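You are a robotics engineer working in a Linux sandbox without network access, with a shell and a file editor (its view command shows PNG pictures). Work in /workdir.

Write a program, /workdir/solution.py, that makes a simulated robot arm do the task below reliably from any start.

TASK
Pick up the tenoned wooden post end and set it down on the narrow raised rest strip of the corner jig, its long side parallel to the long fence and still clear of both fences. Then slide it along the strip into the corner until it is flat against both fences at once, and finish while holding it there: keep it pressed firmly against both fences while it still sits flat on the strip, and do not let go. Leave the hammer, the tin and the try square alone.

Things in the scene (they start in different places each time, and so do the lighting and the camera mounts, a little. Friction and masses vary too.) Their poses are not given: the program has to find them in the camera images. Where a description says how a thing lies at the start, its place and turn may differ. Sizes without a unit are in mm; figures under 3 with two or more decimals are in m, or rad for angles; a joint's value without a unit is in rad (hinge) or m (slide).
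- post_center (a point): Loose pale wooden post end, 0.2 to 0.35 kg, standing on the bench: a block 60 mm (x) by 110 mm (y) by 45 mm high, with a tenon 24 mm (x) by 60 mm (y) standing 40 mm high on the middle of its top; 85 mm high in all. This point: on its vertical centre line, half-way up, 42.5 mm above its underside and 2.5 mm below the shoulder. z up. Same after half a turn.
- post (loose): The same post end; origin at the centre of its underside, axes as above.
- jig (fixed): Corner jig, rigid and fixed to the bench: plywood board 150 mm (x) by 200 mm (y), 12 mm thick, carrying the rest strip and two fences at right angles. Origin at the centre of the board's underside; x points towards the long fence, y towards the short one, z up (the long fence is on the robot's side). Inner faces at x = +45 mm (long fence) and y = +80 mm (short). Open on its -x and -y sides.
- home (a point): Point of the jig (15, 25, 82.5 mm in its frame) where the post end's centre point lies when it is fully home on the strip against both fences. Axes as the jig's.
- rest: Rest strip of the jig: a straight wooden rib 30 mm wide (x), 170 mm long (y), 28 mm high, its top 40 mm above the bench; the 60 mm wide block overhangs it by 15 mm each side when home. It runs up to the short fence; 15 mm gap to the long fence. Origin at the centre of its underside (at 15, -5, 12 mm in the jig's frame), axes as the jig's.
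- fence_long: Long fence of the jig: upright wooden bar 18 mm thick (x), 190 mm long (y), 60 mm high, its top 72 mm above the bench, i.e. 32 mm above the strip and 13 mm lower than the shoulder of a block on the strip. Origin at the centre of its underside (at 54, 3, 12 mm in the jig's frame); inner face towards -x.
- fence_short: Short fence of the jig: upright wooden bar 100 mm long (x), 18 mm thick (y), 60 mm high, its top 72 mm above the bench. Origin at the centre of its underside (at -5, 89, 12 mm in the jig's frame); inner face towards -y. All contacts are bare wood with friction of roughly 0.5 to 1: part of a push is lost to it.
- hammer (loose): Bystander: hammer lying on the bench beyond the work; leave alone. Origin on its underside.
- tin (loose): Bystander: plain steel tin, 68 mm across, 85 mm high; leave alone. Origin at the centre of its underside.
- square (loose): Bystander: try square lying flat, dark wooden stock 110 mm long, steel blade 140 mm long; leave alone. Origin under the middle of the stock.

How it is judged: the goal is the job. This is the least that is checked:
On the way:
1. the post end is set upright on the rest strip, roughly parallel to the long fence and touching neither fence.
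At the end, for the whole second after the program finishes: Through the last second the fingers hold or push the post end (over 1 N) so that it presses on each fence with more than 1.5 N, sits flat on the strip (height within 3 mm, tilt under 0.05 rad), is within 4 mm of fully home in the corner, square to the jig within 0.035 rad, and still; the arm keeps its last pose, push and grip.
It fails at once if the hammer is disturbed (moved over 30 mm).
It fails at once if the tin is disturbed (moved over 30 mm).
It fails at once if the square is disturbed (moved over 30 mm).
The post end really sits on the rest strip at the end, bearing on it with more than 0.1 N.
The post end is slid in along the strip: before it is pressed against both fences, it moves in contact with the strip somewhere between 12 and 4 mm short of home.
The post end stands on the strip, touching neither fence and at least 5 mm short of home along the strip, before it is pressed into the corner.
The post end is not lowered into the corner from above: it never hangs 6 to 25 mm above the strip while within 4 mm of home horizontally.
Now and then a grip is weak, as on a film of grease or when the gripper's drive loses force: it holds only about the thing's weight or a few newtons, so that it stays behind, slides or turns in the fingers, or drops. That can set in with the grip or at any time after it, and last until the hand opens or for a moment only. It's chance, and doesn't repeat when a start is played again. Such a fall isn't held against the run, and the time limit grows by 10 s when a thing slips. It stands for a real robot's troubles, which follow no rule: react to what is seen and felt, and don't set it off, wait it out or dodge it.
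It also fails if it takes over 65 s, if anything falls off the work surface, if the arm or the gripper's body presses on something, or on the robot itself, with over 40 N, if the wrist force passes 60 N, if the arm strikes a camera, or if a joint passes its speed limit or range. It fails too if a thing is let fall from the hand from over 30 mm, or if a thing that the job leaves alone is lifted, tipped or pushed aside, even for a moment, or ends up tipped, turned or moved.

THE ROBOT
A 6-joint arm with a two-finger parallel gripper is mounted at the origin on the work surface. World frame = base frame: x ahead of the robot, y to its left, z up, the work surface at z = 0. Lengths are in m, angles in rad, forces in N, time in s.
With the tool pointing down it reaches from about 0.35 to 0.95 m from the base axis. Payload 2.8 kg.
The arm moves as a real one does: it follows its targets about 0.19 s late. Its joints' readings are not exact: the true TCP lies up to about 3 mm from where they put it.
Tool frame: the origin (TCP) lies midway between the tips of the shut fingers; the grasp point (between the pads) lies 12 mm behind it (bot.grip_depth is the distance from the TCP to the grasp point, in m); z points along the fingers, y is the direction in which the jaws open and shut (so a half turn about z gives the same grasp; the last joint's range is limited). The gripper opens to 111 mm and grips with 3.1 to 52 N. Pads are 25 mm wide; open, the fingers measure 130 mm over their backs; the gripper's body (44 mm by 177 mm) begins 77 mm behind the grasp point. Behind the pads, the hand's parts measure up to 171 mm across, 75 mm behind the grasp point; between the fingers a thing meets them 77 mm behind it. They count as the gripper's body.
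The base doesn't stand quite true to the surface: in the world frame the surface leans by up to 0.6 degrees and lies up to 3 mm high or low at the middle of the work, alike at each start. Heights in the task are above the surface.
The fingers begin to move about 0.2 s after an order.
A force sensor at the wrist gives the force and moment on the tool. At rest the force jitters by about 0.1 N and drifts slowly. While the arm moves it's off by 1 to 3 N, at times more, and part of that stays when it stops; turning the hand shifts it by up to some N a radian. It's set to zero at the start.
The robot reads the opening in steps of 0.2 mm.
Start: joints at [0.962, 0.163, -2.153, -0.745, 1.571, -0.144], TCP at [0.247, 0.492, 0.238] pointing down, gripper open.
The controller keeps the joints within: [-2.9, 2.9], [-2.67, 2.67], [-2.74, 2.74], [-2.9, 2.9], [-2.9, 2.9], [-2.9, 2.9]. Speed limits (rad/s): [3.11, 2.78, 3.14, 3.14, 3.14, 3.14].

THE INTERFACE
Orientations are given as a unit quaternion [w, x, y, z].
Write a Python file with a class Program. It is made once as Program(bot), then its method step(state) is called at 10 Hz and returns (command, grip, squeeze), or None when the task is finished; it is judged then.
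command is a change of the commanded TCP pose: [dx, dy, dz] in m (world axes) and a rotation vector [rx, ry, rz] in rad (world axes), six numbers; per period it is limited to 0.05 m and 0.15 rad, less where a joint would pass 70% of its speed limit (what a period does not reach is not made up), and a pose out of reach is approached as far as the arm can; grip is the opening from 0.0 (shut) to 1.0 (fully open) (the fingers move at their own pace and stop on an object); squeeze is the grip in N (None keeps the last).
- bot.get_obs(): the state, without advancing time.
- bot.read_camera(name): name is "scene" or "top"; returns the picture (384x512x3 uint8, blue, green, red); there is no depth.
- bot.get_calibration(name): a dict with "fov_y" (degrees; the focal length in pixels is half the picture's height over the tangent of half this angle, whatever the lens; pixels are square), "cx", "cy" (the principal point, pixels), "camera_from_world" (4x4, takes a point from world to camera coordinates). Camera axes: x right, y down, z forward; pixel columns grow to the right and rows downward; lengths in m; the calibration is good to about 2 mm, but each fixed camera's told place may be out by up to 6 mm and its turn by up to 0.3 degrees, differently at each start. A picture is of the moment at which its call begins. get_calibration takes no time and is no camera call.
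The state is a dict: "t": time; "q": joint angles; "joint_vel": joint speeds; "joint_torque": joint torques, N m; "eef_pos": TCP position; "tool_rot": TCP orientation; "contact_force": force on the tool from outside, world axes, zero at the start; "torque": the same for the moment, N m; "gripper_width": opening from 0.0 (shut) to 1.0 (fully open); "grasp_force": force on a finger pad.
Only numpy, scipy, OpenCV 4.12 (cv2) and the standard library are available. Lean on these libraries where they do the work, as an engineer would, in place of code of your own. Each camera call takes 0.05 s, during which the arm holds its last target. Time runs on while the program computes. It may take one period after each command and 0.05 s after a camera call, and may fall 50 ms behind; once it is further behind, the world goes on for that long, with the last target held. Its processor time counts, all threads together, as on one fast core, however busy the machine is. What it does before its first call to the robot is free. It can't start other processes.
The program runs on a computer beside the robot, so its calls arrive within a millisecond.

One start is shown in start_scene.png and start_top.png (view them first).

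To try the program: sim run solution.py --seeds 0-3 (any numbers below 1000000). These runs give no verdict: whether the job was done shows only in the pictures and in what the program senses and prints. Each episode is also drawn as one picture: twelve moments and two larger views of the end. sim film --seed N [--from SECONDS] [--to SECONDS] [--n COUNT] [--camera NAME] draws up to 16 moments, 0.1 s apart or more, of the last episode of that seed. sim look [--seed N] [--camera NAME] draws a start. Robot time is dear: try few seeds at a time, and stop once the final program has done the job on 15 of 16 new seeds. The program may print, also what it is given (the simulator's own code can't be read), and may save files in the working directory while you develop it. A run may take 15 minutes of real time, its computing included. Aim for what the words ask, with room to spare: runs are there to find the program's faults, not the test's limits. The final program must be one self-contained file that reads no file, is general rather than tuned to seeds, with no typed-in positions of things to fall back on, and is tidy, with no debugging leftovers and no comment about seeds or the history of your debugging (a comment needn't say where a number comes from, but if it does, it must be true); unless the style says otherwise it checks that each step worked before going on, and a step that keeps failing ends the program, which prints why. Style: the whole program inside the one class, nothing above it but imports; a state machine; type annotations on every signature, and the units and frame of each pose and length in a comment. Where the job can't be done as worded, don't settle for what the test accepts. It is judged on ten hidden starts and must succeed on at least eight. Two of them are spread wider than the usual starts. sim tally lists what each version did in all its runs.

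View /workdir/start_scene.png

View /workdir/start_top.png

```bash
cd /workdir; ls -la; sim --help; sim run --help; sim look --help; sim film --help; nproc; python3 -c "import cv2,scipy,numpy;print(cv2.__version__,scipy.__version__,numpy.__version__)"
```

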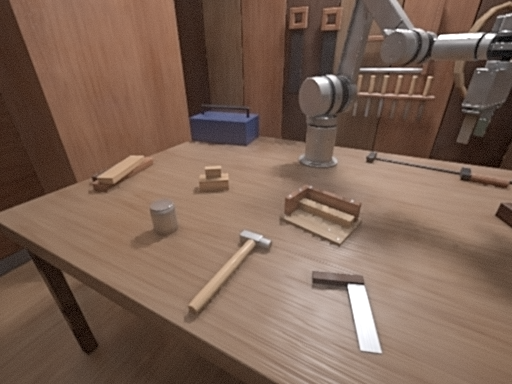

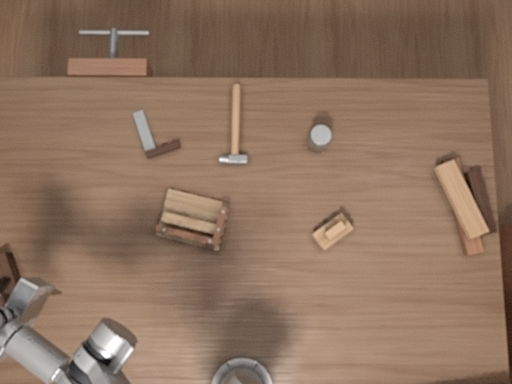

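```text
total 528
drwxr-xr-x  3 agent agent   4096 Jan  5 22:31 .
drwxr-xr-x 23 root  root    4096 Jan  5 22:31 ..
drwxr-xr-x  2 agent agent   4096 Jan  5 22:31 pics
-rw-r--r--  1 agent agent 282616 Jan  1  1970 start_scene.png
-rw-r--r--  1 agent agent 243507 Jan  1  1970 start_top.png
usage: sim [-h] {run,look,film,tally} ...

positional arguments:
  {run,look,film,tally}

options:
  -h, --help            show this help message and exit
usage: sim run [-h] [--seeds SEEDS] [--film] program

positional arguments:
  program

options:
  -h, --help     show this help message and exit
  --seeds SEEDS
  --film
usage: sim look [-h] [--seed SEED] [--camera CAMERA]

options:
  -h, --help       show this help message and exit
  --seed SEED
  --camera CAMERA
usage: sim film [-h] [--seed SEED] [--from START] [--to STOP] [--n N]
                [--camera CAMERA]

options:
  -h, --help       show this help message and exit
  --seed SEED
  --from START
  --to STOP
  --n N
  --camera CAMERA
4
4.12.0 1.16.1 2.3.5
```

```bash
cd /workdir; mkdir -p data; cat > grab.py <<'E'
import numpy as np, cv2, pickle, time, os
class Program:
    def __init__(s, bot):
        s.bot=bot
        d={}
        for n in ('scene','top'):
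            d[n]=[bot.read_camera(n) for _ in range(3)]
            d[n+'_cal']=bot.get_calibration(n)
        d['obs']=bot.get_obs()
        print(d['scene_cal'],d['top_cal'],d['obs'],bot.grip_depth, [a for a in dir(bot) if not a.startswith('_')])
        pickle.dump(d,open('data/g_%d.pkl'%(int(d['top'][0].astype(int).sum())%1000000),'wb'))
    def step(s,st): return None
E
time sim run grab.py --seeds 0-1; ls data pics; time sim look --seed 2; sim look --seed 2 --camera top; ls pics; sim tally
```

```text
seed 0: ran (1.6 s)
  peaks (forces smoothed over 0.04 s; joint_speed as a share of its limit): {'wrist_N': 0.02, 'joint_speed': 0.0}
  printed:
    {'fov_y': 74.0, 'cx': 256.7479765345751, 'cy': 193.22056486456313, 'camera_from_world': array([[-0.45174186,  0.89197881,  0.0174099 ,  0.299669  ],
           [ 0.41415562,  0.22695328, -0.8814575 , -0.16423332],
           [-0.79019265, -0.39098084, -0.47194233,  1.23550376],
           [ 0.        ,  0.        ,  0.        ,  1.        ]])} {'fov_y': 44.62390827109302, 'cx': 253.55487616808583, 'cy': 199.71534272464413, 'camera_from_world': array([[ 0.0109143 , -0.99990268, -0.00868916, -0.05074087],
           [-0.98497574, -0.00925282, -0.17244473,  0.57791577],
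           [ 0.17234754,  0.01044073, -0.98498087,  1.3624273 ],
           [ 0.        ,  0.        ,  0.        ,  1.        ]])} {'t': 0.3, 'q': array([ 0.96162877,  0.16309123, -2.15383025, -0.7445203 ,  1.57079598,
           -0.14439638]), 'joint_vel': array([ 0.0008668 ,  0.00303009, -0.00144861,  0.00240709, -0.00106825,
           -0.00188941]), 'joint_torque': array([-1.00437755e-01, -2.30368283e+01,  2.39698460e+01, -4.35731762e+00,
           -2.72531586e-03, -3.17249576e-03]), 'eef_pos': array([0.24626354, 0.49128644, 0.23783632]), 'tool_rot': array([ 3.18997149e-04,  8.50945749e-01,  5.25252976e-01, -7.36293708e-04]), 'contact_force': array([-0.10237449,  0.02640241, -0.06468941]), 'torque': array([-4.15829997e-03,  9.26604421e-05,  8.74586283e-03]), 'grasp_force': 0.0, 'gripper_width': 0.9998377793799567} 0.0115 ['PlanningError', 'get_calibration', 'get_obs', 'grip_depth', 'read_camera']
seed 1: ran (1.6 s)
  peaks (forces smoothed over 0.04 s; joint_speed as a share of its limit): {'wrist_N': 0.02, 'joint_speed': 0.0}
  printed:
    {'fov_y': 74.0, 'cx': 256.7479765345751, 'cy': 193.22056486456313, 'camera_from_world': array([[-0.48873658,  0.87238174, -0.00930913,  0.33400655],
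           [ 0.43731873,  0.23573928, -0.86785905, -0.1970562 ],
           [-0.75490985, -0.42822552, -0.49672328,  1.21128528],
           [ 0.        ,  0.        ,  0.        ,  1.        ]])} {'fov_y': 44.62390827109302, 'cx': 253.55487616808583, 'cy': 199.71534272464413, 'camera_from_world': array([[ 0.0141551 , -0.99982481,  0.01224681, -0.06091892],
           [-0.98408206, -0.01610009, -0.17698387,  0.58026053],
           [ 0.17715004, -0.00954664, -0.98413755,  1.34110245],
           [ 0.        ,  0.        ,  0.        ,  1.        ]])} {'t': 0.3, 'q': array([ 0.96158745,  0.16305227, -2.15377596, -0.74442596,  1.57083006,
           -0.1443773 ]), 'joint_vel': array([ 0.00148898, -0.0003835 , -0.00144212, -0.00050027, -0.00168143,
           -0.00081381]), 'joint_torque': array([-9.94232238e-02, -2.30328337e+01,  2.39669499e+01, -4.35100355e+00,
           -1.26393667e-04, -3.61765389e-03]), 'eef_pos': array([0.24628075, 0.49128565, 0.23786271]), 'tool_rot': array([ 3.03568987e-04,  8.50961616e-01,  5.25227267e-01, -7.43572284e-04]), 'contact_force': array([-0.14846295, -0.11722919,  0.01014946]), 'torque': array([-0.00384557, -0.01105452, -0.01413277]), 'grasp_force': 0.0, 'gripper_width': 0.9998377793799567} 0.0115 ['PlanningError', 'get_calibration', 'get_obs', 'grip_depth', 'read_camera']
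2 run
data:
g_678363.pkl
g_908485.pkl

pics:
picture: /workdir/pics/look_1.png
picture: /workdir/pics/look_2.png
look_1.png
look_2.png
version 1, grab.py: 2 runs, on seeds 0-1; peak wrist force 0 N, highest fall 0 mm, largest shift of a thing to be left alone 0 mm
The program as it stands hasn't run.

real	0m2.138s
user	0m0.029s
sys	0m0.000s

real	0m0.981s
user	0m0.019s
sys	0m0.008s
```

```bash
cd /workdir; rm data/*; cat > grab.py <<'E'
import numpy as np, cv2, pickle, time, os
class Program:
    def __init__(s, bot):
        d={}
        for n in ('scene','top'):
            d[n]=[bot.read_camera(n) for _ in range(3)]
            d[n+'_cal']=bot.get_calibration(n)
        d['obs']=bot.get_obs()
        pickle.dump(d,open('data/last.pkl','wb'))
    def step(s,st): return None
E
for s in $(seq 0 11); do sim run grab.py --seeds $s >/dev/null; mv data/last.pkl data/s$s.pkl; done
cat > mont.py <<'E'
import pickle,cv2,numpy as np
for n in ('top','scene'):
    ims=[pickle.load(open(f'data/s{i}.pkl','rb'))[n][0] for i in range(12)]
    cv2.imwrite(f'pics/m_{n}.png',np.vstack([np.hstack(ims[i*3:i*3+3]) for i in range(4)]))
E
python3 mont.py
```

View /workdir/pics/m_top.png

View /workdir/pics/m_scene.png

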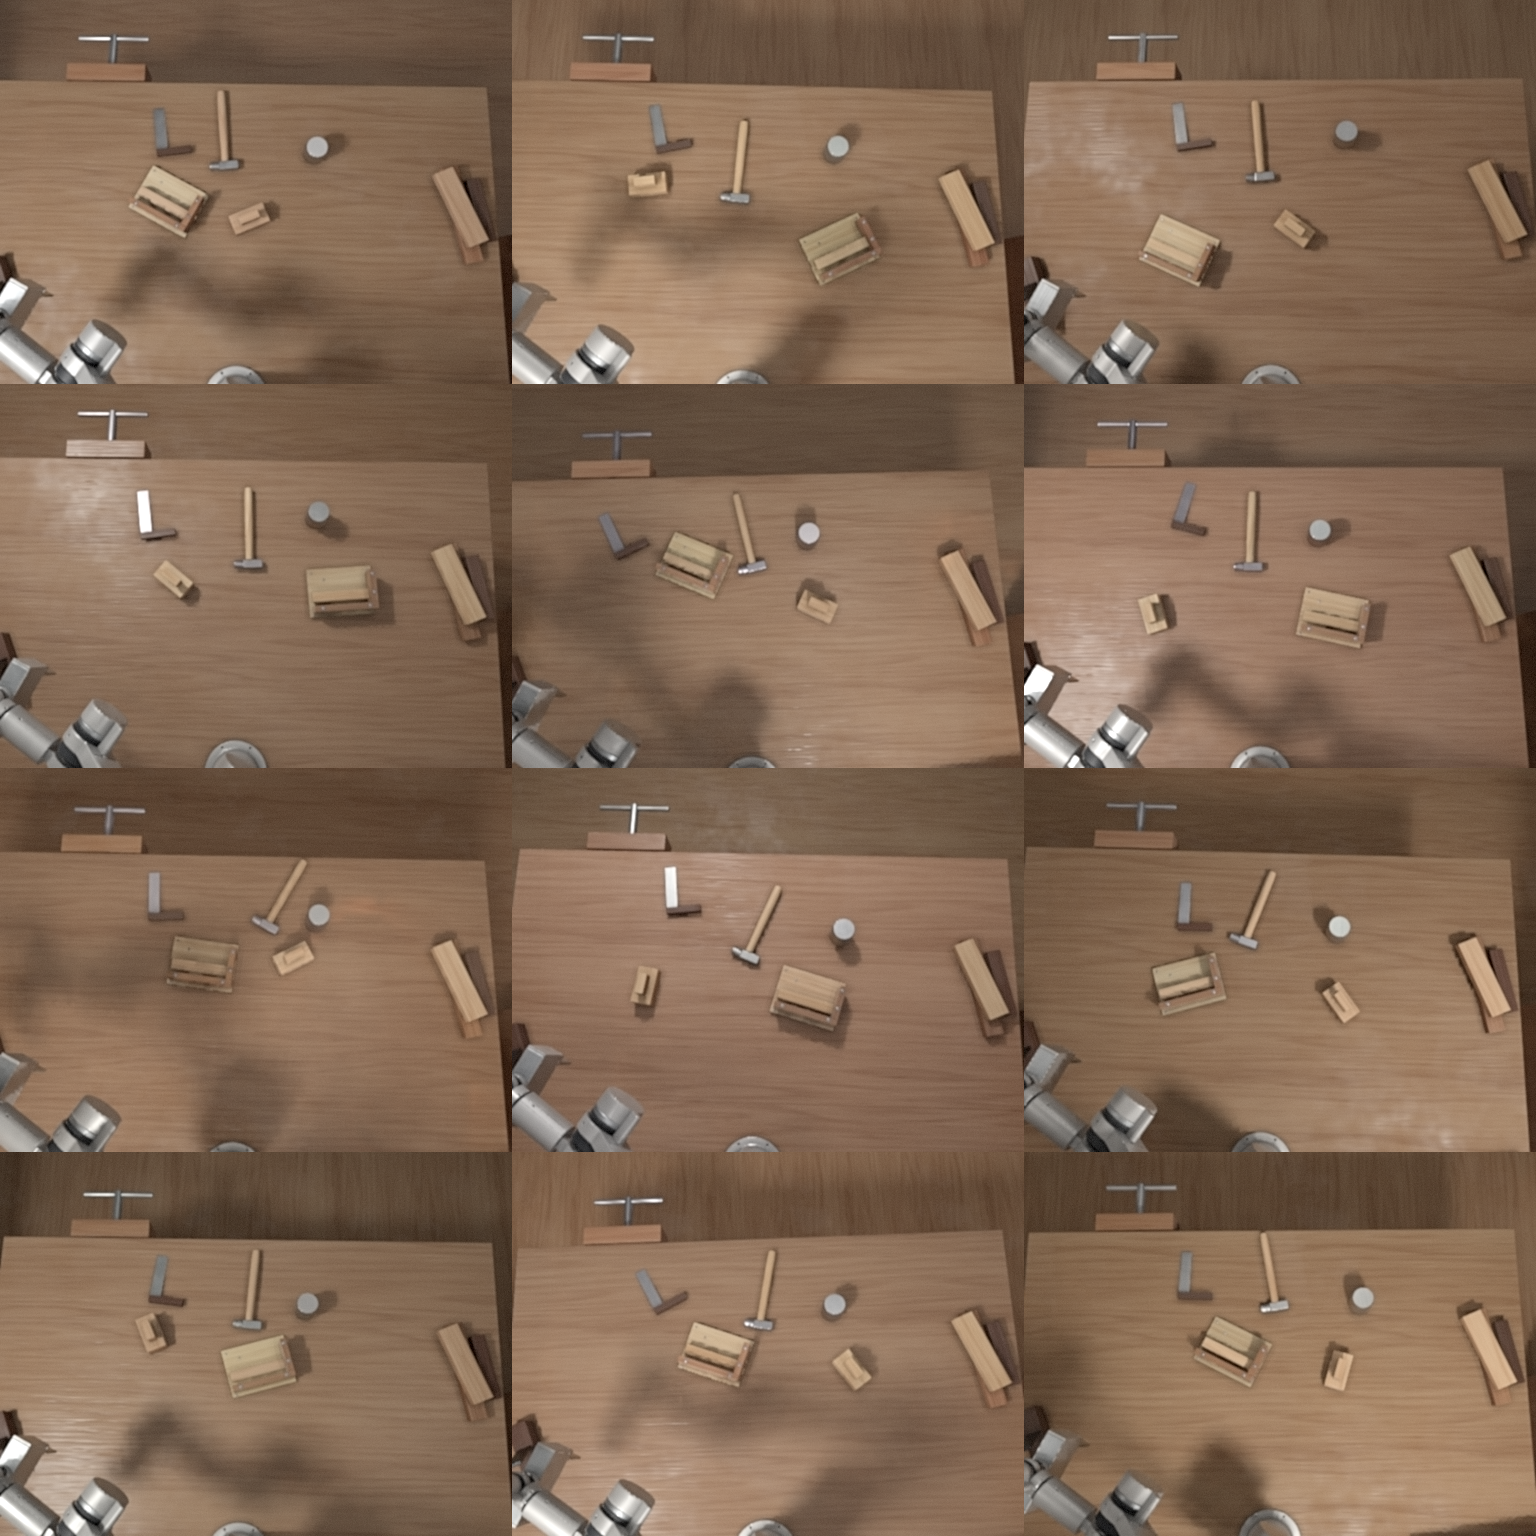

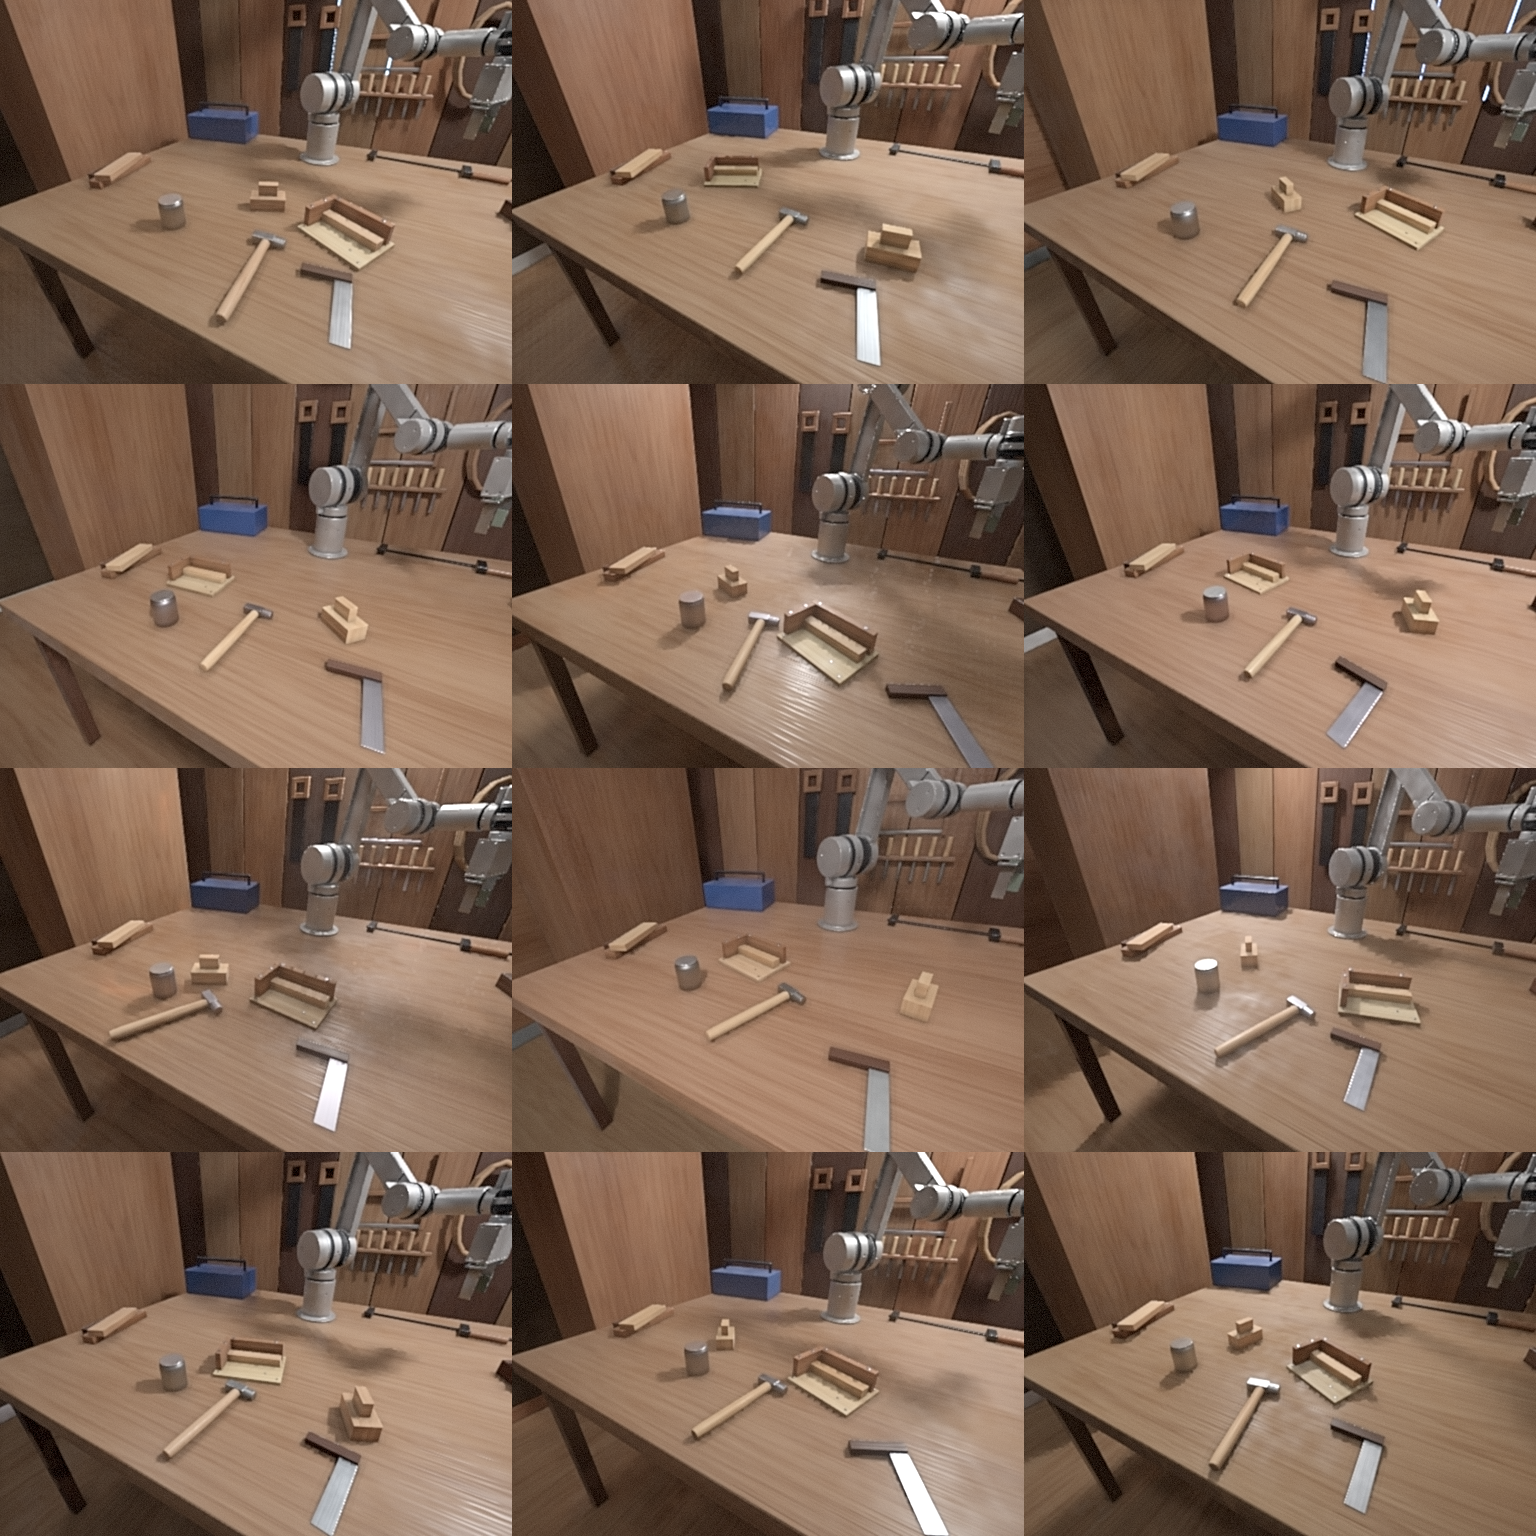

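```bash
cd /workdir; cat > zoom.py <<'E'
import pickle,cv2,numpy as np
rows=[]
for i,(a,b,c,d) in {0:((170,200),(250,218),(345,230),(268,197)),6:((203,197),(293,190),(293,228),(210,203)),7:((297,230),(133,218),(243,190),(407,228)),9:((258,214),(152,181),(250,208),(360,260))}.items():
    D=pickle.load(open(f'data/s{i}.pkl','rb'))
    T=np.mean(D['top'],0).astype(np.uint8);S=np.mean(D['scene'],0).astype(np.uint8)
    print(np.std(D['top'][0].astype(float)-D['top'][1]),np.std(D['scene'][0].astype(float)-D['scene'][1]))
    r=[]
    for im,p,h in((T,a,50),(T,b,30),(S,c,55),(S,d,35)):
        r.append(cv2.resize(im[p[1]-h:p[1]+h,p[0]-h:p[0]+h],(400,400),interpolation=cv2.INTER_CUBIC))
    rows.append(np.hstack(r))
    for n in('top','scene'):
        M=np.linalg.inv(D[n+'_cal']['camera_from_world']);print(n,M[:3,3],D[n+'_cal']['cx'],D[n+'_cal']['fov_y'])
cv2.imwrite('pics/z.png',np.vstack(rows))
E
python3 zoom.py
```

View /workdir/pics/z.png

```text
2.7784452563567386 3.7443576529404248
top [ 0.33497582 -0.05961331  1.44118246] 253.55487616808583 44.62390827109302
scene [1.17967716 0.25303319 0.43310463] 256.7479765345751 74.0
2.823169041771006 3.827827506063044
top [ 0.32995704 -0.05479259  1.42131116] 253.55487616808583 44.62390827109302
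scene [1.18173984 0.28094416 0.43833393] 256.7479765345751 74.0
2.6260454158105735 3.487541652277712
top [ 0.31918421 -0.05964002  1.43156608] 253.55487616808583 44.62390827109302
scene [1.15480342 0.25972352 0.40840143] 256.7479765345751 74.0
2.8201551950887107 3.914132339799361
top [ 0.34907238 -0.06472239  1.43991158] 253.55487616808583 44.62390827109302
scene [1.15089529 0.27305285 0.4366333 ] 256.7479765345751 74.0
```

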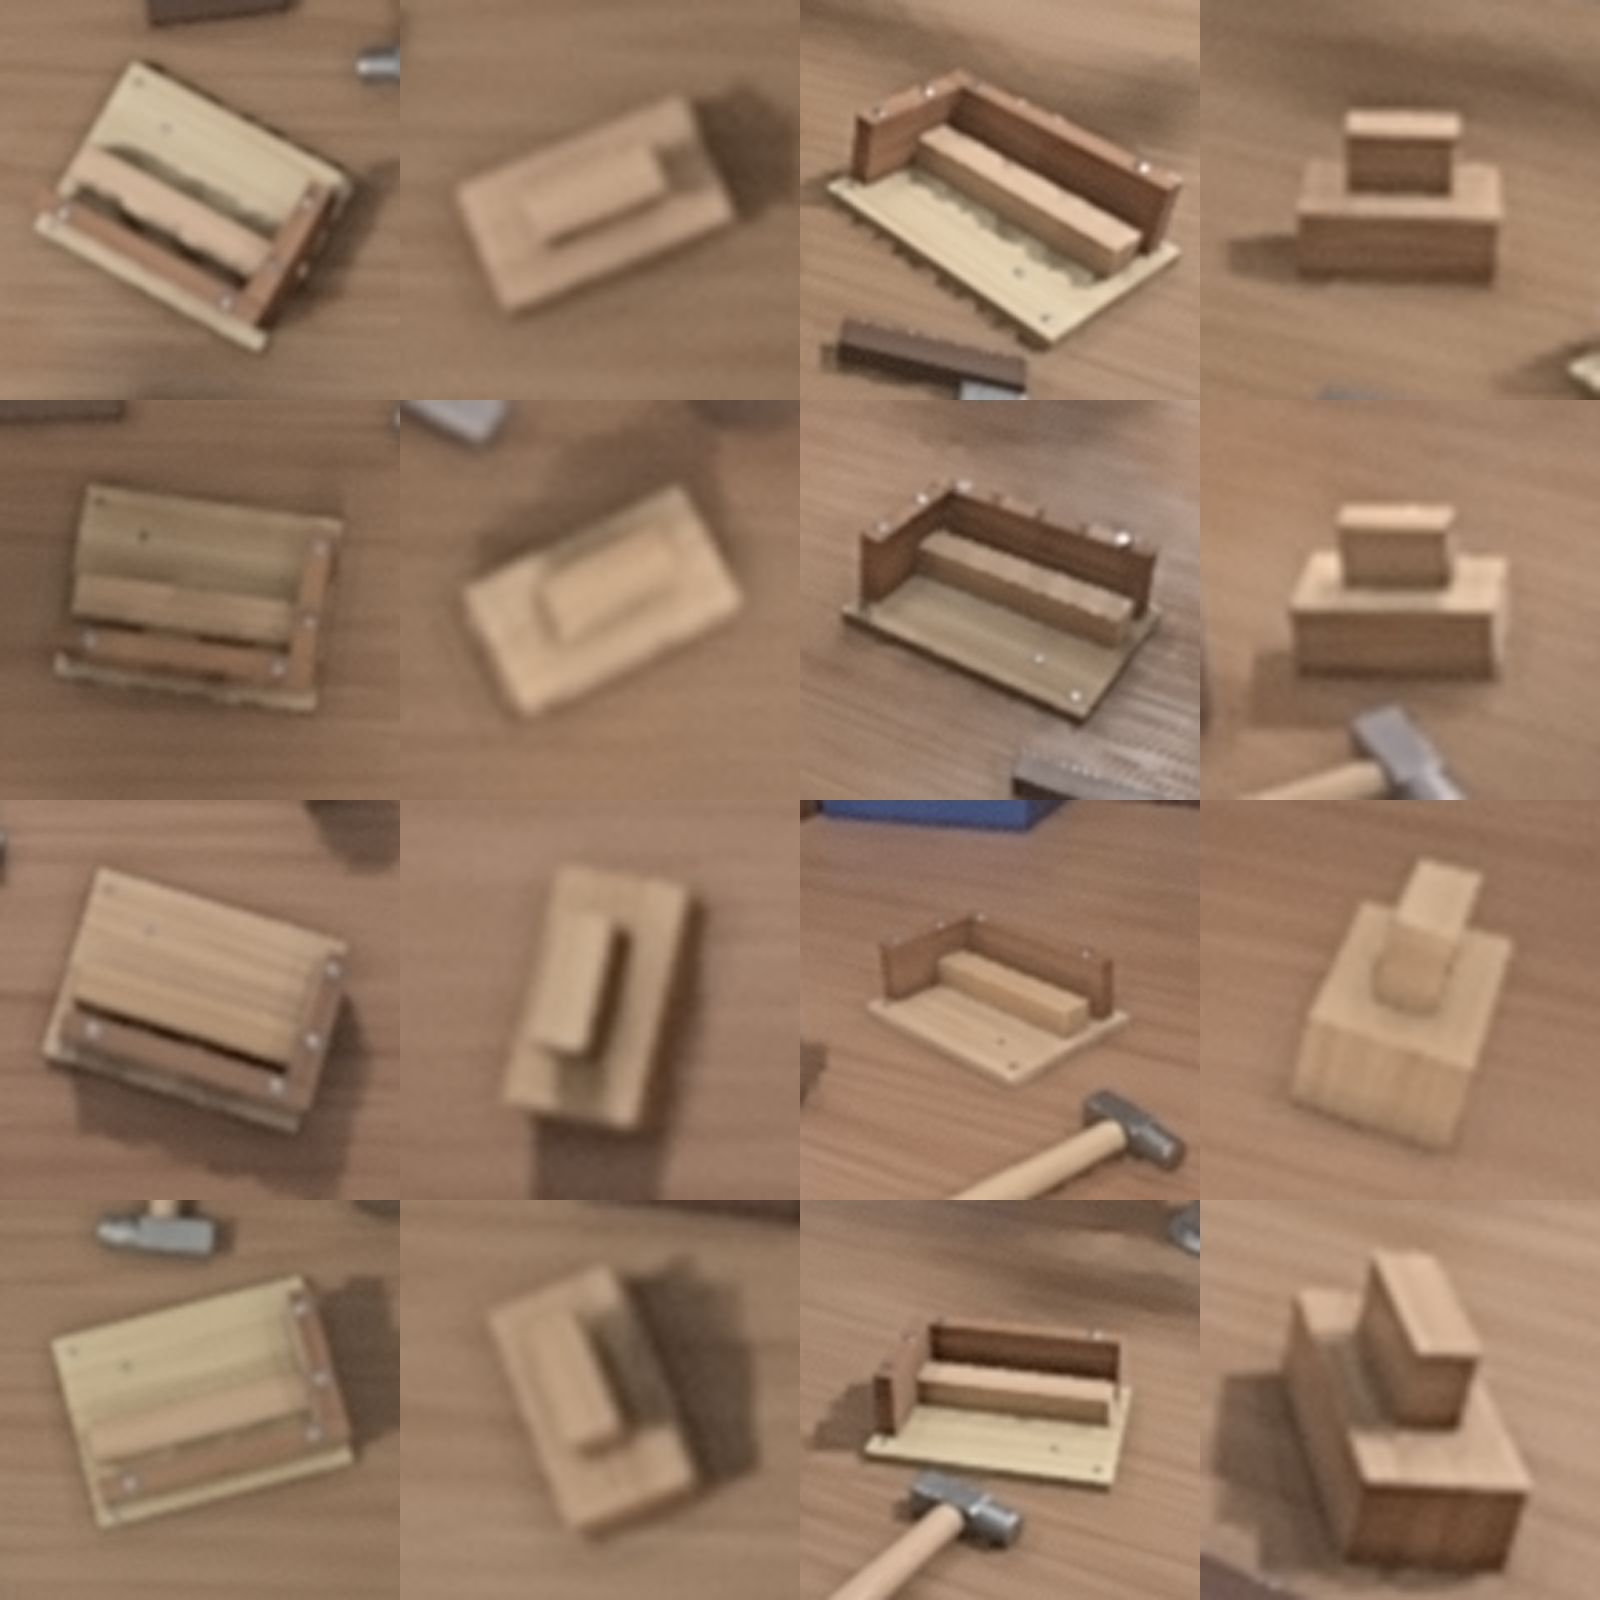

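```bash
cd /workdir; cat > dist.py <<'E'
import pickle,cv2,numpy as np
from scipy.ndimage import map_coordinates as mc
from scipy.optimize import minimize_scalar
for n in('top','scene'):
  for i in range(0,12,2):
    D=pickle.load(open(f'data/s{i}.pkl','rb'));c=D[n+'_cal'];f=192/np.tan(np.radians(c['fov_y']/2));pp=np.array([c['cx'],c['cy']])
    g=cv2.GaussianBlur(np.mean(D[n],0).mean(2),(0,0),.8)
    L=cv2.createLineSegmentDetector().detect(g.astype(np.uint8))[0][:,0]
    out=[]
    for l in L:
        a,b=l[:2],l[2:];ln=np.linalg.norm(b-a)
        if ln<130: continue
        t=(b-a)/ln;nr=np.array([-t[1],t[0]]);P=a+np.arange(5,ln-5)[:,None]*t
        s=np.arange(-3,3.01,.05);Q=P[:,None]+s[:,None]*nr
        v=np.abs(np.gradient(mc(g,[Q[...,1],Q[...,0]],order=3,mode='nearest'),axis=1));E=P+s[v.argmax(1)][:,None]*nr
        def cost(k):
            x=(E-pp)/f;x=x*(1-k*(x**2).sum(1))[:,None];x=x-x.mean(0);sv=np.linalg.svd(x,compute_uv=False);return sv[1]/sv[0]*ln/3.46
        r=minimize_scalar(cost,bounds=(-.3,.3),method='bounded')
        if r.fun<.2: out.append((int(ln),round(float(r.x),3),round(float(cost(0)),2),round(float(r.fun),2)))
    print(n,i,out)
E
python3 dist.py
```

```text
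top 0 [(144, 0.003, 0.07, 0.07)]
top 2 []
top 4 [(186, -0.034, 0.13, 0.1)]
top 6 [(288, -0.004, 0.1, 0.1), (170, 0.034, 0.11, 0.1)]
top 8 [(290, -0.005, 0.08, 0.07)]
top 10 [(135, 0.022, 0.09, 0.08)]
scene 0 [(132, -0.147, 0.12, 0.08), (137, 0.069, 0.14, 0.1), (190, 0.003, 0.06, 0.06)]
scene 2 [(297, -0.001, 0.12, 0.11), (130, 0.058, 0.12, 0.09), (185, 0.003, 0.06, 0.06)]
scene 4 [(149, 0.024, 0.13, 0.12), (311, -0.003, 0.12, 0.12), (146, -0.3, 0.21, 0.19), (195, -0.002, 0.06, 0.06)]
scene 6 [(178, -0.023, 0.12, 0.11), (139, 0.039, 0.13, 0.12), (186, -0.004, 0.07, 0.07), (330, -0.001, 0.12, 0.11)]
scene 8 [(323, 0.013, 0.28, 0.15), (137, -0.051, 0.09, 0.08), (186, -0.011, 0.12, 0.1)]
scene 10 [(138, 0.056, 0.13, 0.1), (181, 0.001, 0.05, 0.05), (141, -0.01, 0.17, 0.16)]
```

```bash
cd /workdir; cat > vis.py <<'E'
import itertools
import cv2, numpy as np
from scipy.ndimage import maximum_filter
from scipy.optimize import least_squares
from scipy.spatial.transform import Rotation
class V:
    POST = np.array([[[-30,-55,0],[30,55,45]],[[-12,-30,45],[12,30,85]]])/1000
    JIG = np.array([[[-75,-100,0],[75,100,12]],[[0,-90,12],[30,80,40]],[[45,-92,12],[63,98,72]],[[-55,80,12],[45,98,72]]])/1000
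    @staticmethod
    def pose(p, rotvec=(0,0,0)):
        T=np.eye(4);T[:3,:3]=Rotation.from_rotvec(rotvec).as_matrix();T[:3,3]=p;return T
    @staticmethod
    def apply(T,p): return p@T[:3,:3].T+T[:3,3]
    def load(s,D):
        s.P={};s.eye={};s.img={}
        for n in('top','scene'):
            c=D[n+'_cal'];f=192/np.tan(np.radians(c['fov_y']/2))
            K=np.array([[f,0,c['cx']],[0,f,c['cy']],[0,0,1]])
            s.P[n]=K@c['camera_from_world'][:3];s.eye[n]=np.linalg.inv(c['camera_from_world'])[:3,3]
            s.img[n]=cv2.cvtColor(np.mean(D[n],0).astype(np.float32)/255,cv2.COLOR_BGR2Lab)*np.float32([1,2,2])
    def project(s,n,p):
        h=s.apply(s.P[n],p);return h[...,:2]/h[...,2:]
    def edges(s,boxes,eye,step):
        pts,dirs=[],[]
        for (lo,hi),ax in itertools.product(boxes,range(3)):
            n=int((hi[ax]-lo[ax])/step)
            spans=[(lo[k],hi[k]) for k in range(3)]
            spans[ax]=np.linspace(lo[ax],hi[ax],n+2)[1:-1]
            for p in itertools.product(*spans): pts.append(p);dirs.append(np.eye(3)[ax])
        pts,dirs=np.array(pts),np.array(dirs)
        seen=np.ones(len(pts),bool)
        for lo,hi in boxes:
            a,b=(lo+1e-4-pts)/(eye-pts+1e-12),(hi-1e-4-pts)/(eye-pts+1e-12)
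            seen&=np.maximum(np.minimum(a,b).max(1),0)>np.maximum(a,b).min(1)
        return pts[seen],dirs[seen]
    def search(s,boxes,base,turn,K=6):
        cell=.004;org=np.array([0.1,-.75]);size=(225,375)
        inv=np.linalg.inv(base)
        p,d=s.edges(boxes,s.apply(inv,np.array([0,0,1.])),.012)
        p,d=s.apply(base,p),d@base[:3,:3].T
        k=np.abs(d[:,2])<.1;p,d=p[k],d[k]
        hs,lev=np.unique(p[:,2].round(4),return_inverse=True)
        J=[]
        for h in hs:
            H=s.P['top']@np.array([[cell,0,org[0]],[0,cell,org[1]],[0,0,h],[0,0,1]])
            m=cv2.warpPerspective(s.img['top'],H,size,flags=cv2.INTER_LINEAR|cv2.WARP_INVERSE_MAP,borderMode=cv2.BORDER_REPLICATE)
            gx,gy=cv2.Sobel(m,-1,1,0)/8,cv2.Sobel(m,-1,0,1)/8
            e=(gx*gx+gy*gy).sum(2)+6
            J.append([cv2.GaussianBlur(a.sum(2)/e,(0,0),.7) for a in(gx*gx-gy*gy,2*gx*gy)])
        pad=40
        J=np.pad(np.array(J),((0,0),(0,0),(pad,pad),(pad,pad)))
        yaws=np.arange(0,turn-1e-6,np.radians(6))
        S=np.zeros((len(yaws),size[1],size[0]),np.float32)
        for i,y in enumerate(yaws):
            R=J[:,0]*np.float32(np.cos(2*y))+J[:,1]*np.float32(np.sin(2*y))
            R=(R,-R)
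            o=np.rint(s.apply(s.pose((0,0,0),(0,0,y)),p)[:,:2]/cell).astype(int)+pad
            for (u,v),l,dd in zip(o,lev,d):
                S[i]+=R[int(abs(dd[0])>.5)][l,v:v+size[1],u:u+size[0]]
        best=S.max(0)/len(p)
        v,u=np.nonzero(best==maximum_filter(best,7))
        xy=org+cell*np.c_[u,v];r=np.hypot(*xy.T)
        order=np.argsort(-best[v,u]*((r>.3)&(r<1)))[:K]
        return [(s.pose((*xy[i],0),(0,0,yaws[S[:,v[i],u[i]].argmax()]))@base,best[v[i],u[i]]) for i in order]
    def fit(s,boxes,T0,sig,cams=('top','scene'),shift_sig=1.,widths=(3,2,1.5,1,1,.8)):
        inv=np.linalg.inv(T0)
        M={n:s.edges(boxes,s.apply(inv,s.eye[n]),.005) for n in cams}
        sc=np.r_[sig,[shift_sig]*2*len(cams)]
        x=np.zeros(len(sc));off=np.arange(-6,6.01,.25)
        def pix(x,lead=0):
            v=x*sc;T=T0@s.pose(v[:3],v[3:6])
            return [s.project(n,s.apply(T,M[n][0]+lead*M[n][1]))+v[6+2*i:8+2*i] for i,n in enumerate(cams)]
        for w in widths:
            tg,N,W=[],[],[]
            for n,a,b in zip(cams,pix(x),pix(x,.001)):
                t=(b-a)/np.linalg.norm(b-a,axis=1,keepdims=True);nr=t[:,::-1]*[-1,1]
                q=(a[:,None]+off[:,None]*nr[:,None])
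                pr=sum(cv2.remap(s.img[n],(q+k*t[:,None]).astype(np.float32),None,cv2.INTER_CUBIC,borderMode=cv2.BORDER_REPLICATE) for k in(-1,0,1))/3
                g=np.linalg.norm(pr[:,4:]-pr[:,:-4],axis=2);o=off[2:-2]
                g=g*(g==maximum_filter(g,(1,3)))
                val=g/(g+4)*np.exp(-.5*(o/w)**2);j=val.argmax(1)
                gg=g[np.arange(len(j)),j]
                tg.append(a+o[j][:,None]*nr);N.append(nr);W.append(gg**2/(gg**2+9))
            lens=[len(t) for t in tg]
            tg,N,W=map(np.concatenate,(tg,N,W))
            def miss(x): return ((np.concatenate(pix(x))-tg)*N).sum(1)
            def res(x):
                r=miss(x);return np.r_[np.sqrt(W)*r/(1+(r/(.3*w))**2)**.25/.5,x]
            x=least_squares(res,x,method='lm',max_nfev=40).x
        sup=W*np.exp(-.5*(miss(x)/.6)**2)
        v=x*sc
        return T0@s.pose(v[:3],v[3:6]),[a.mean() for a in np.split(sup,np.cumsum(lens)[:-1])],v[6:],pix(x)
if __name__=='__main__':
    import pickle,time
    np.set_printoptions(precision=3,suppress=True,linewidth=200);cv2.setNumThreads(1)
    v=V();rows=[]
    for i in range(12):
        D=pickle.load(open(f'data/s{i}.pkl','rb'));v.load(D);row=[]
        for nm,B,turn in(('jig',v.JIG,2*np.pi),('post',v.POST,np.pi)):
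            t=time.process_time();C=v.search(B,np.eye(4),turn);t1=time.process_time()
            F=[v.fit(B,T,[.02,.02,.002,.003,.003,.2]) for T,_ in C];t2=time.process_time()
            b=int(np.argmax([np.mean(f[1]) for f in F]));T,sc,sh,px=F[b]
            ys=[np.degrees(np.arctan2(*v.fit(B,T,[.02,.02,.002,.003,.003,.2],(n,),.01)[0][1::-1,0])) for n in('top','scene')]
            print(i,nm,b,np.array([c[1] for c in C]),np.array([np.mean(f[1]) for f in F]),T[:3,3],Rotation.from_matrix(T[:3,:3]).as_euler('xyz',True),np.array(ys),sh,'%.2f %.2f'%(t1-t,t2-t1))
            for n,p in zip(('top','scene'),px):
                c=p.mean(0);h=np.abs(p-c).max()+6;k=125/h
                im=cv2.warpAffine(D[n][0],np.array([[k,0,125-k*c[0]],[0,k,125-k*c[1]]]),(250,250),flags=cv2.INTER_CUBIC)
                for q in p: cv2.circle(im,tuple(np.rint((q-c)*k+125).astype(int).tolist()),1,(0,255,0),-1)
                row.append(im)
        rows.append(np.hstack(row))
    cv2.imwrite('pics/f.png',np.hstack([np.vstack(rows[:6]),np.vstack(rows[6:])]))
E
OMP_NUM_THREADS=1 python3 vis.py
```

View /workdir/pics/f.png

```text
0 jig 0 [0.669 0.403 0.349 0.331 0.322 0.321] [0.697 0.337 0.227 0.236 0.275 0.189] [0.58  0.218 0.004] [ -0.32   -0.335 152.269] [152.066 152.416] [-0.392  0.467  0.062 -0.438] 0.22 0.79
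0 post 0 [0.678 0.512 0.506 0.486 0.48  0.474] [0.654 0.265 0.332 0.326 0.4   0.325] [ 0.523 -0.032  0.001] [ 0.054  0.121 23.51 ] [23.57  23.099] [-0.398  0.177 -0.233 -0.317] 0.04 0.47
1 jig 0 [0.642 0.382 0.379 0.349 0.34  0.329] [0.666 0.397 0.375 0.253 0.251 0.198] [ 0.446 -0.28  -0.004] [   0.011    0.016 -154.466] [-154.468 -154.312] [-1.225  0.744 -1.882  1.728] 0.22 0.76
1 post 0 [0.725 0.537 0.525 0.425 0.42  0.402] [0.617 0.3   0.305 0.266 0.257 0.155] [ 0.633  0.301 -0.002] [ 0.111 -0.02   7.747] [7.629 7.959] [-1.838  1.032 -1.226  0.819] 0.04 0.50
2 jig 0 [0.612 0.352 0.344 0.339 0.335 0.331] [0.611 0.24  0.275 0.225 0.194 0.169] [0.421 0.278 0.001] [ -0.288  -0.153 156.439] [156.272 156.585] [-1.056 -2.292  0.846  0.091] 0.21 0.80
2 post 0 [0.693 0.57  0.501 0.474 0.433 0.404] [0.658 0.272 0.269 0.298 0.22  0.246] [ 0.489 -0.067 -0.   ] [ -0.009   0.025 143.722] [144.86  142.941] [ 0.178 -0.41   0.591  0.008] 0.04 0.48
3 jig 0 [0.557 0.424 0.364 0.357 0.343 0.342] [0.573 0.304 0.265 0.274 0.248 0.264] [ 0.548 -0.317 -0.001] [  -0.007   -0.093 -175.169] [-175.282 -174.959] [1.171 0.955 0.813 1.336] 0.22 0.82
3 post 0 [0.613 0.537 0.524 0.488 0.434 0.416] [0.629 0.325 0.271 0.181 0.262 0.219] [ 0.572  0.199 -0.001] [ -0.033  -0.124 140.562] [140.756 140.355] [ 0.841 -0.138  1.015  0.701] 0.04 0.51
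4 jig 0 [0.566 0.37  0.369 0.363 0.33  0.316] [0.641 0.286 0.259 0.331 0.273 0.293] [0.67 0.17 0.  ] [ -0.218  -0.362 155.877] [155.621 156.109] [ 0.17  -0.298  0.26  -0.83 ] 0.23 0.83
4 post 0 [0.642 0.564 0.559 0.468 0.463 0.458] [0.612 0.32  0.373 0.3   0.292 0.352] [ 0.526 -0.21  -0.   ] [ -0.02    0.092 153.283] [153.831 152.891] [-0.543 -0.06  -0.617 -0.276] 0.04 0.45
5 jig 0 [0.611 0.423 0.419 0.364 0.338 0.337] [0.623 0.285 0.344 0.274 0.28  0.294] [ 0.477 -0.224 -0.001] [ -0.221  -0.258 167.486] [167.339 168.392] [-0.45   0.537 -1.023  0.218] 0.21 0.77
5 post 0 [0.663 0.514 0.504 0.499 0.484 0.456] [0.587 0.286 0.312 0.323 0.237 0.258] [0.486 0.324 0.001] [  0.102  -0.167 108.041] [108.825 107.935] [-0.361 -0.102  0.395 -0.66 ] 0.04 0.49
6 jig 0 [0.484 0.395 0.347 0.315 0.312 0.31 ] [0.593 0.289 0.255 0.287 0.302 0.277] [ 0.612  0.103 -0.001] [ -0.219  -0.063 172.959] [172.696 173.349] [-0.152  0.055 -0.383 -0.485] 0.20 0.84
6 post 0 [0.666 0.546 0.517 0.445 0.434 0.402] [0.619 0.346 0.318 0.302 0.213 0.238] [ 0.631 -0.173 -0.001] [-0.019 -0.064 27.357] [27.232 28.017] [-0.458 -0.13  -0.724  0.458] 0.04 0.44
7 jig 0 [0.52  0.44  0.348 0.338 0.331 0.33 ] [0.563 0.294 0.3   0.199 0.242 0.187] [ 0.505 -0.154 -0.   ] [ -0.137  -0.197 164.144] [164.17  164.068] [0.924 0.777 1.135 0.305] 0.20 0.82
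7 post 0 [0.706 0.562 0.542 0.535 0.455 0.424] [0.634 0.311 0.343 0.188 0.297 0.226] [0.525 0.341 0.001] [-0.007 -0.066 81.199] [80.912 81.05 ] [ 1.017  0.388  0.761 -0.633] 0.04 0.44
8 jig 0 [0.56  0.433 0.409 0.36  0.335 0.333] [0.612 0.327 0.383 0.313 0.19  0.33 ] [0.536 0.238 0.001] [  -0.105   -0.069 -163.375] [-163.733 -162.938] [ 1.574  1.8   -1.033  0.692] 0.20 0.80
8 post 0 [0.676 0.577 0.57  0.468 0.459 0.446] [0.68  0.399 0.336 0.348 0.217 0.274] [ 0.48  -0.237 -0.001] [  0.044  -0.121 126.354] [125.958 126.618] [-0.286  0.411 -0.318  1.639] 0.04 0.47
9 jig 0 [0.482 0.443 0.348 0.342 0.336 0.328] [0.622 0.496 0.259 0.448 0.247 0.336] [ 0.554 -0.047 -0.001] [  -0.32    -0.069 -164.328] [-164.492 -163.993] [-0.653 -1.905  0.373  0.305] 0.19 0.79
9 post 0 [0.596 0.546 0.524 0.494 0.478 0.467] [0.56  0.266 0.345 0.242 0.301 0.272] [0.648 0.283 0.001] [  0.036  -0.224 114.167] [115.866 113.582] [-1.34  -1.847  1.184 -0.834] 0.05 0.46
10 jig 0 [0.614 0.42  0.357 0.351 0.347 0.342] [0.669 0.325 0.241 0.228 0.322 0.163] [0.592 0.141 0.001] [ -0.259  -0.426 159.942] [159.959 159.938] [-0.105  1.739  0.459  0.636] 0.21 0.84
10 post 0 [0.707 0.535 0.516 0.49  0.472 0.458] [0.621 0.272 0.316 0.182 0.227 0.232] [ 0.523 -0.274 -0.001] [  0.072   0.018 124.303] [125.212 123.9  ] [ 0.041  0.817 -0.221  1.117] 0.04 0.47
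11 jig 0 [0.612 0.421 0.39  0.388 0.331 0.316] [0.624 0.384 0.298 0.347 0.249 0.342] [ 0.566  0.113 -0.   ] [  0.016  -0.211 153.073] [152.965 153.241] [-1.139  1.027 -1.03   1.04 ] 0.21 0.75
11 post 0 [0.64  0.576 0.561 0.474 0.465 0.453] [0.627 0.331 0.381 0.276 0.332 0.322] [ 0.503 -0.213 -0.002] [ 0.041  0.092 73.028] [72.844 75.602] [-0.667  1.115 -1.696  1.052] 0.04 0.57
```

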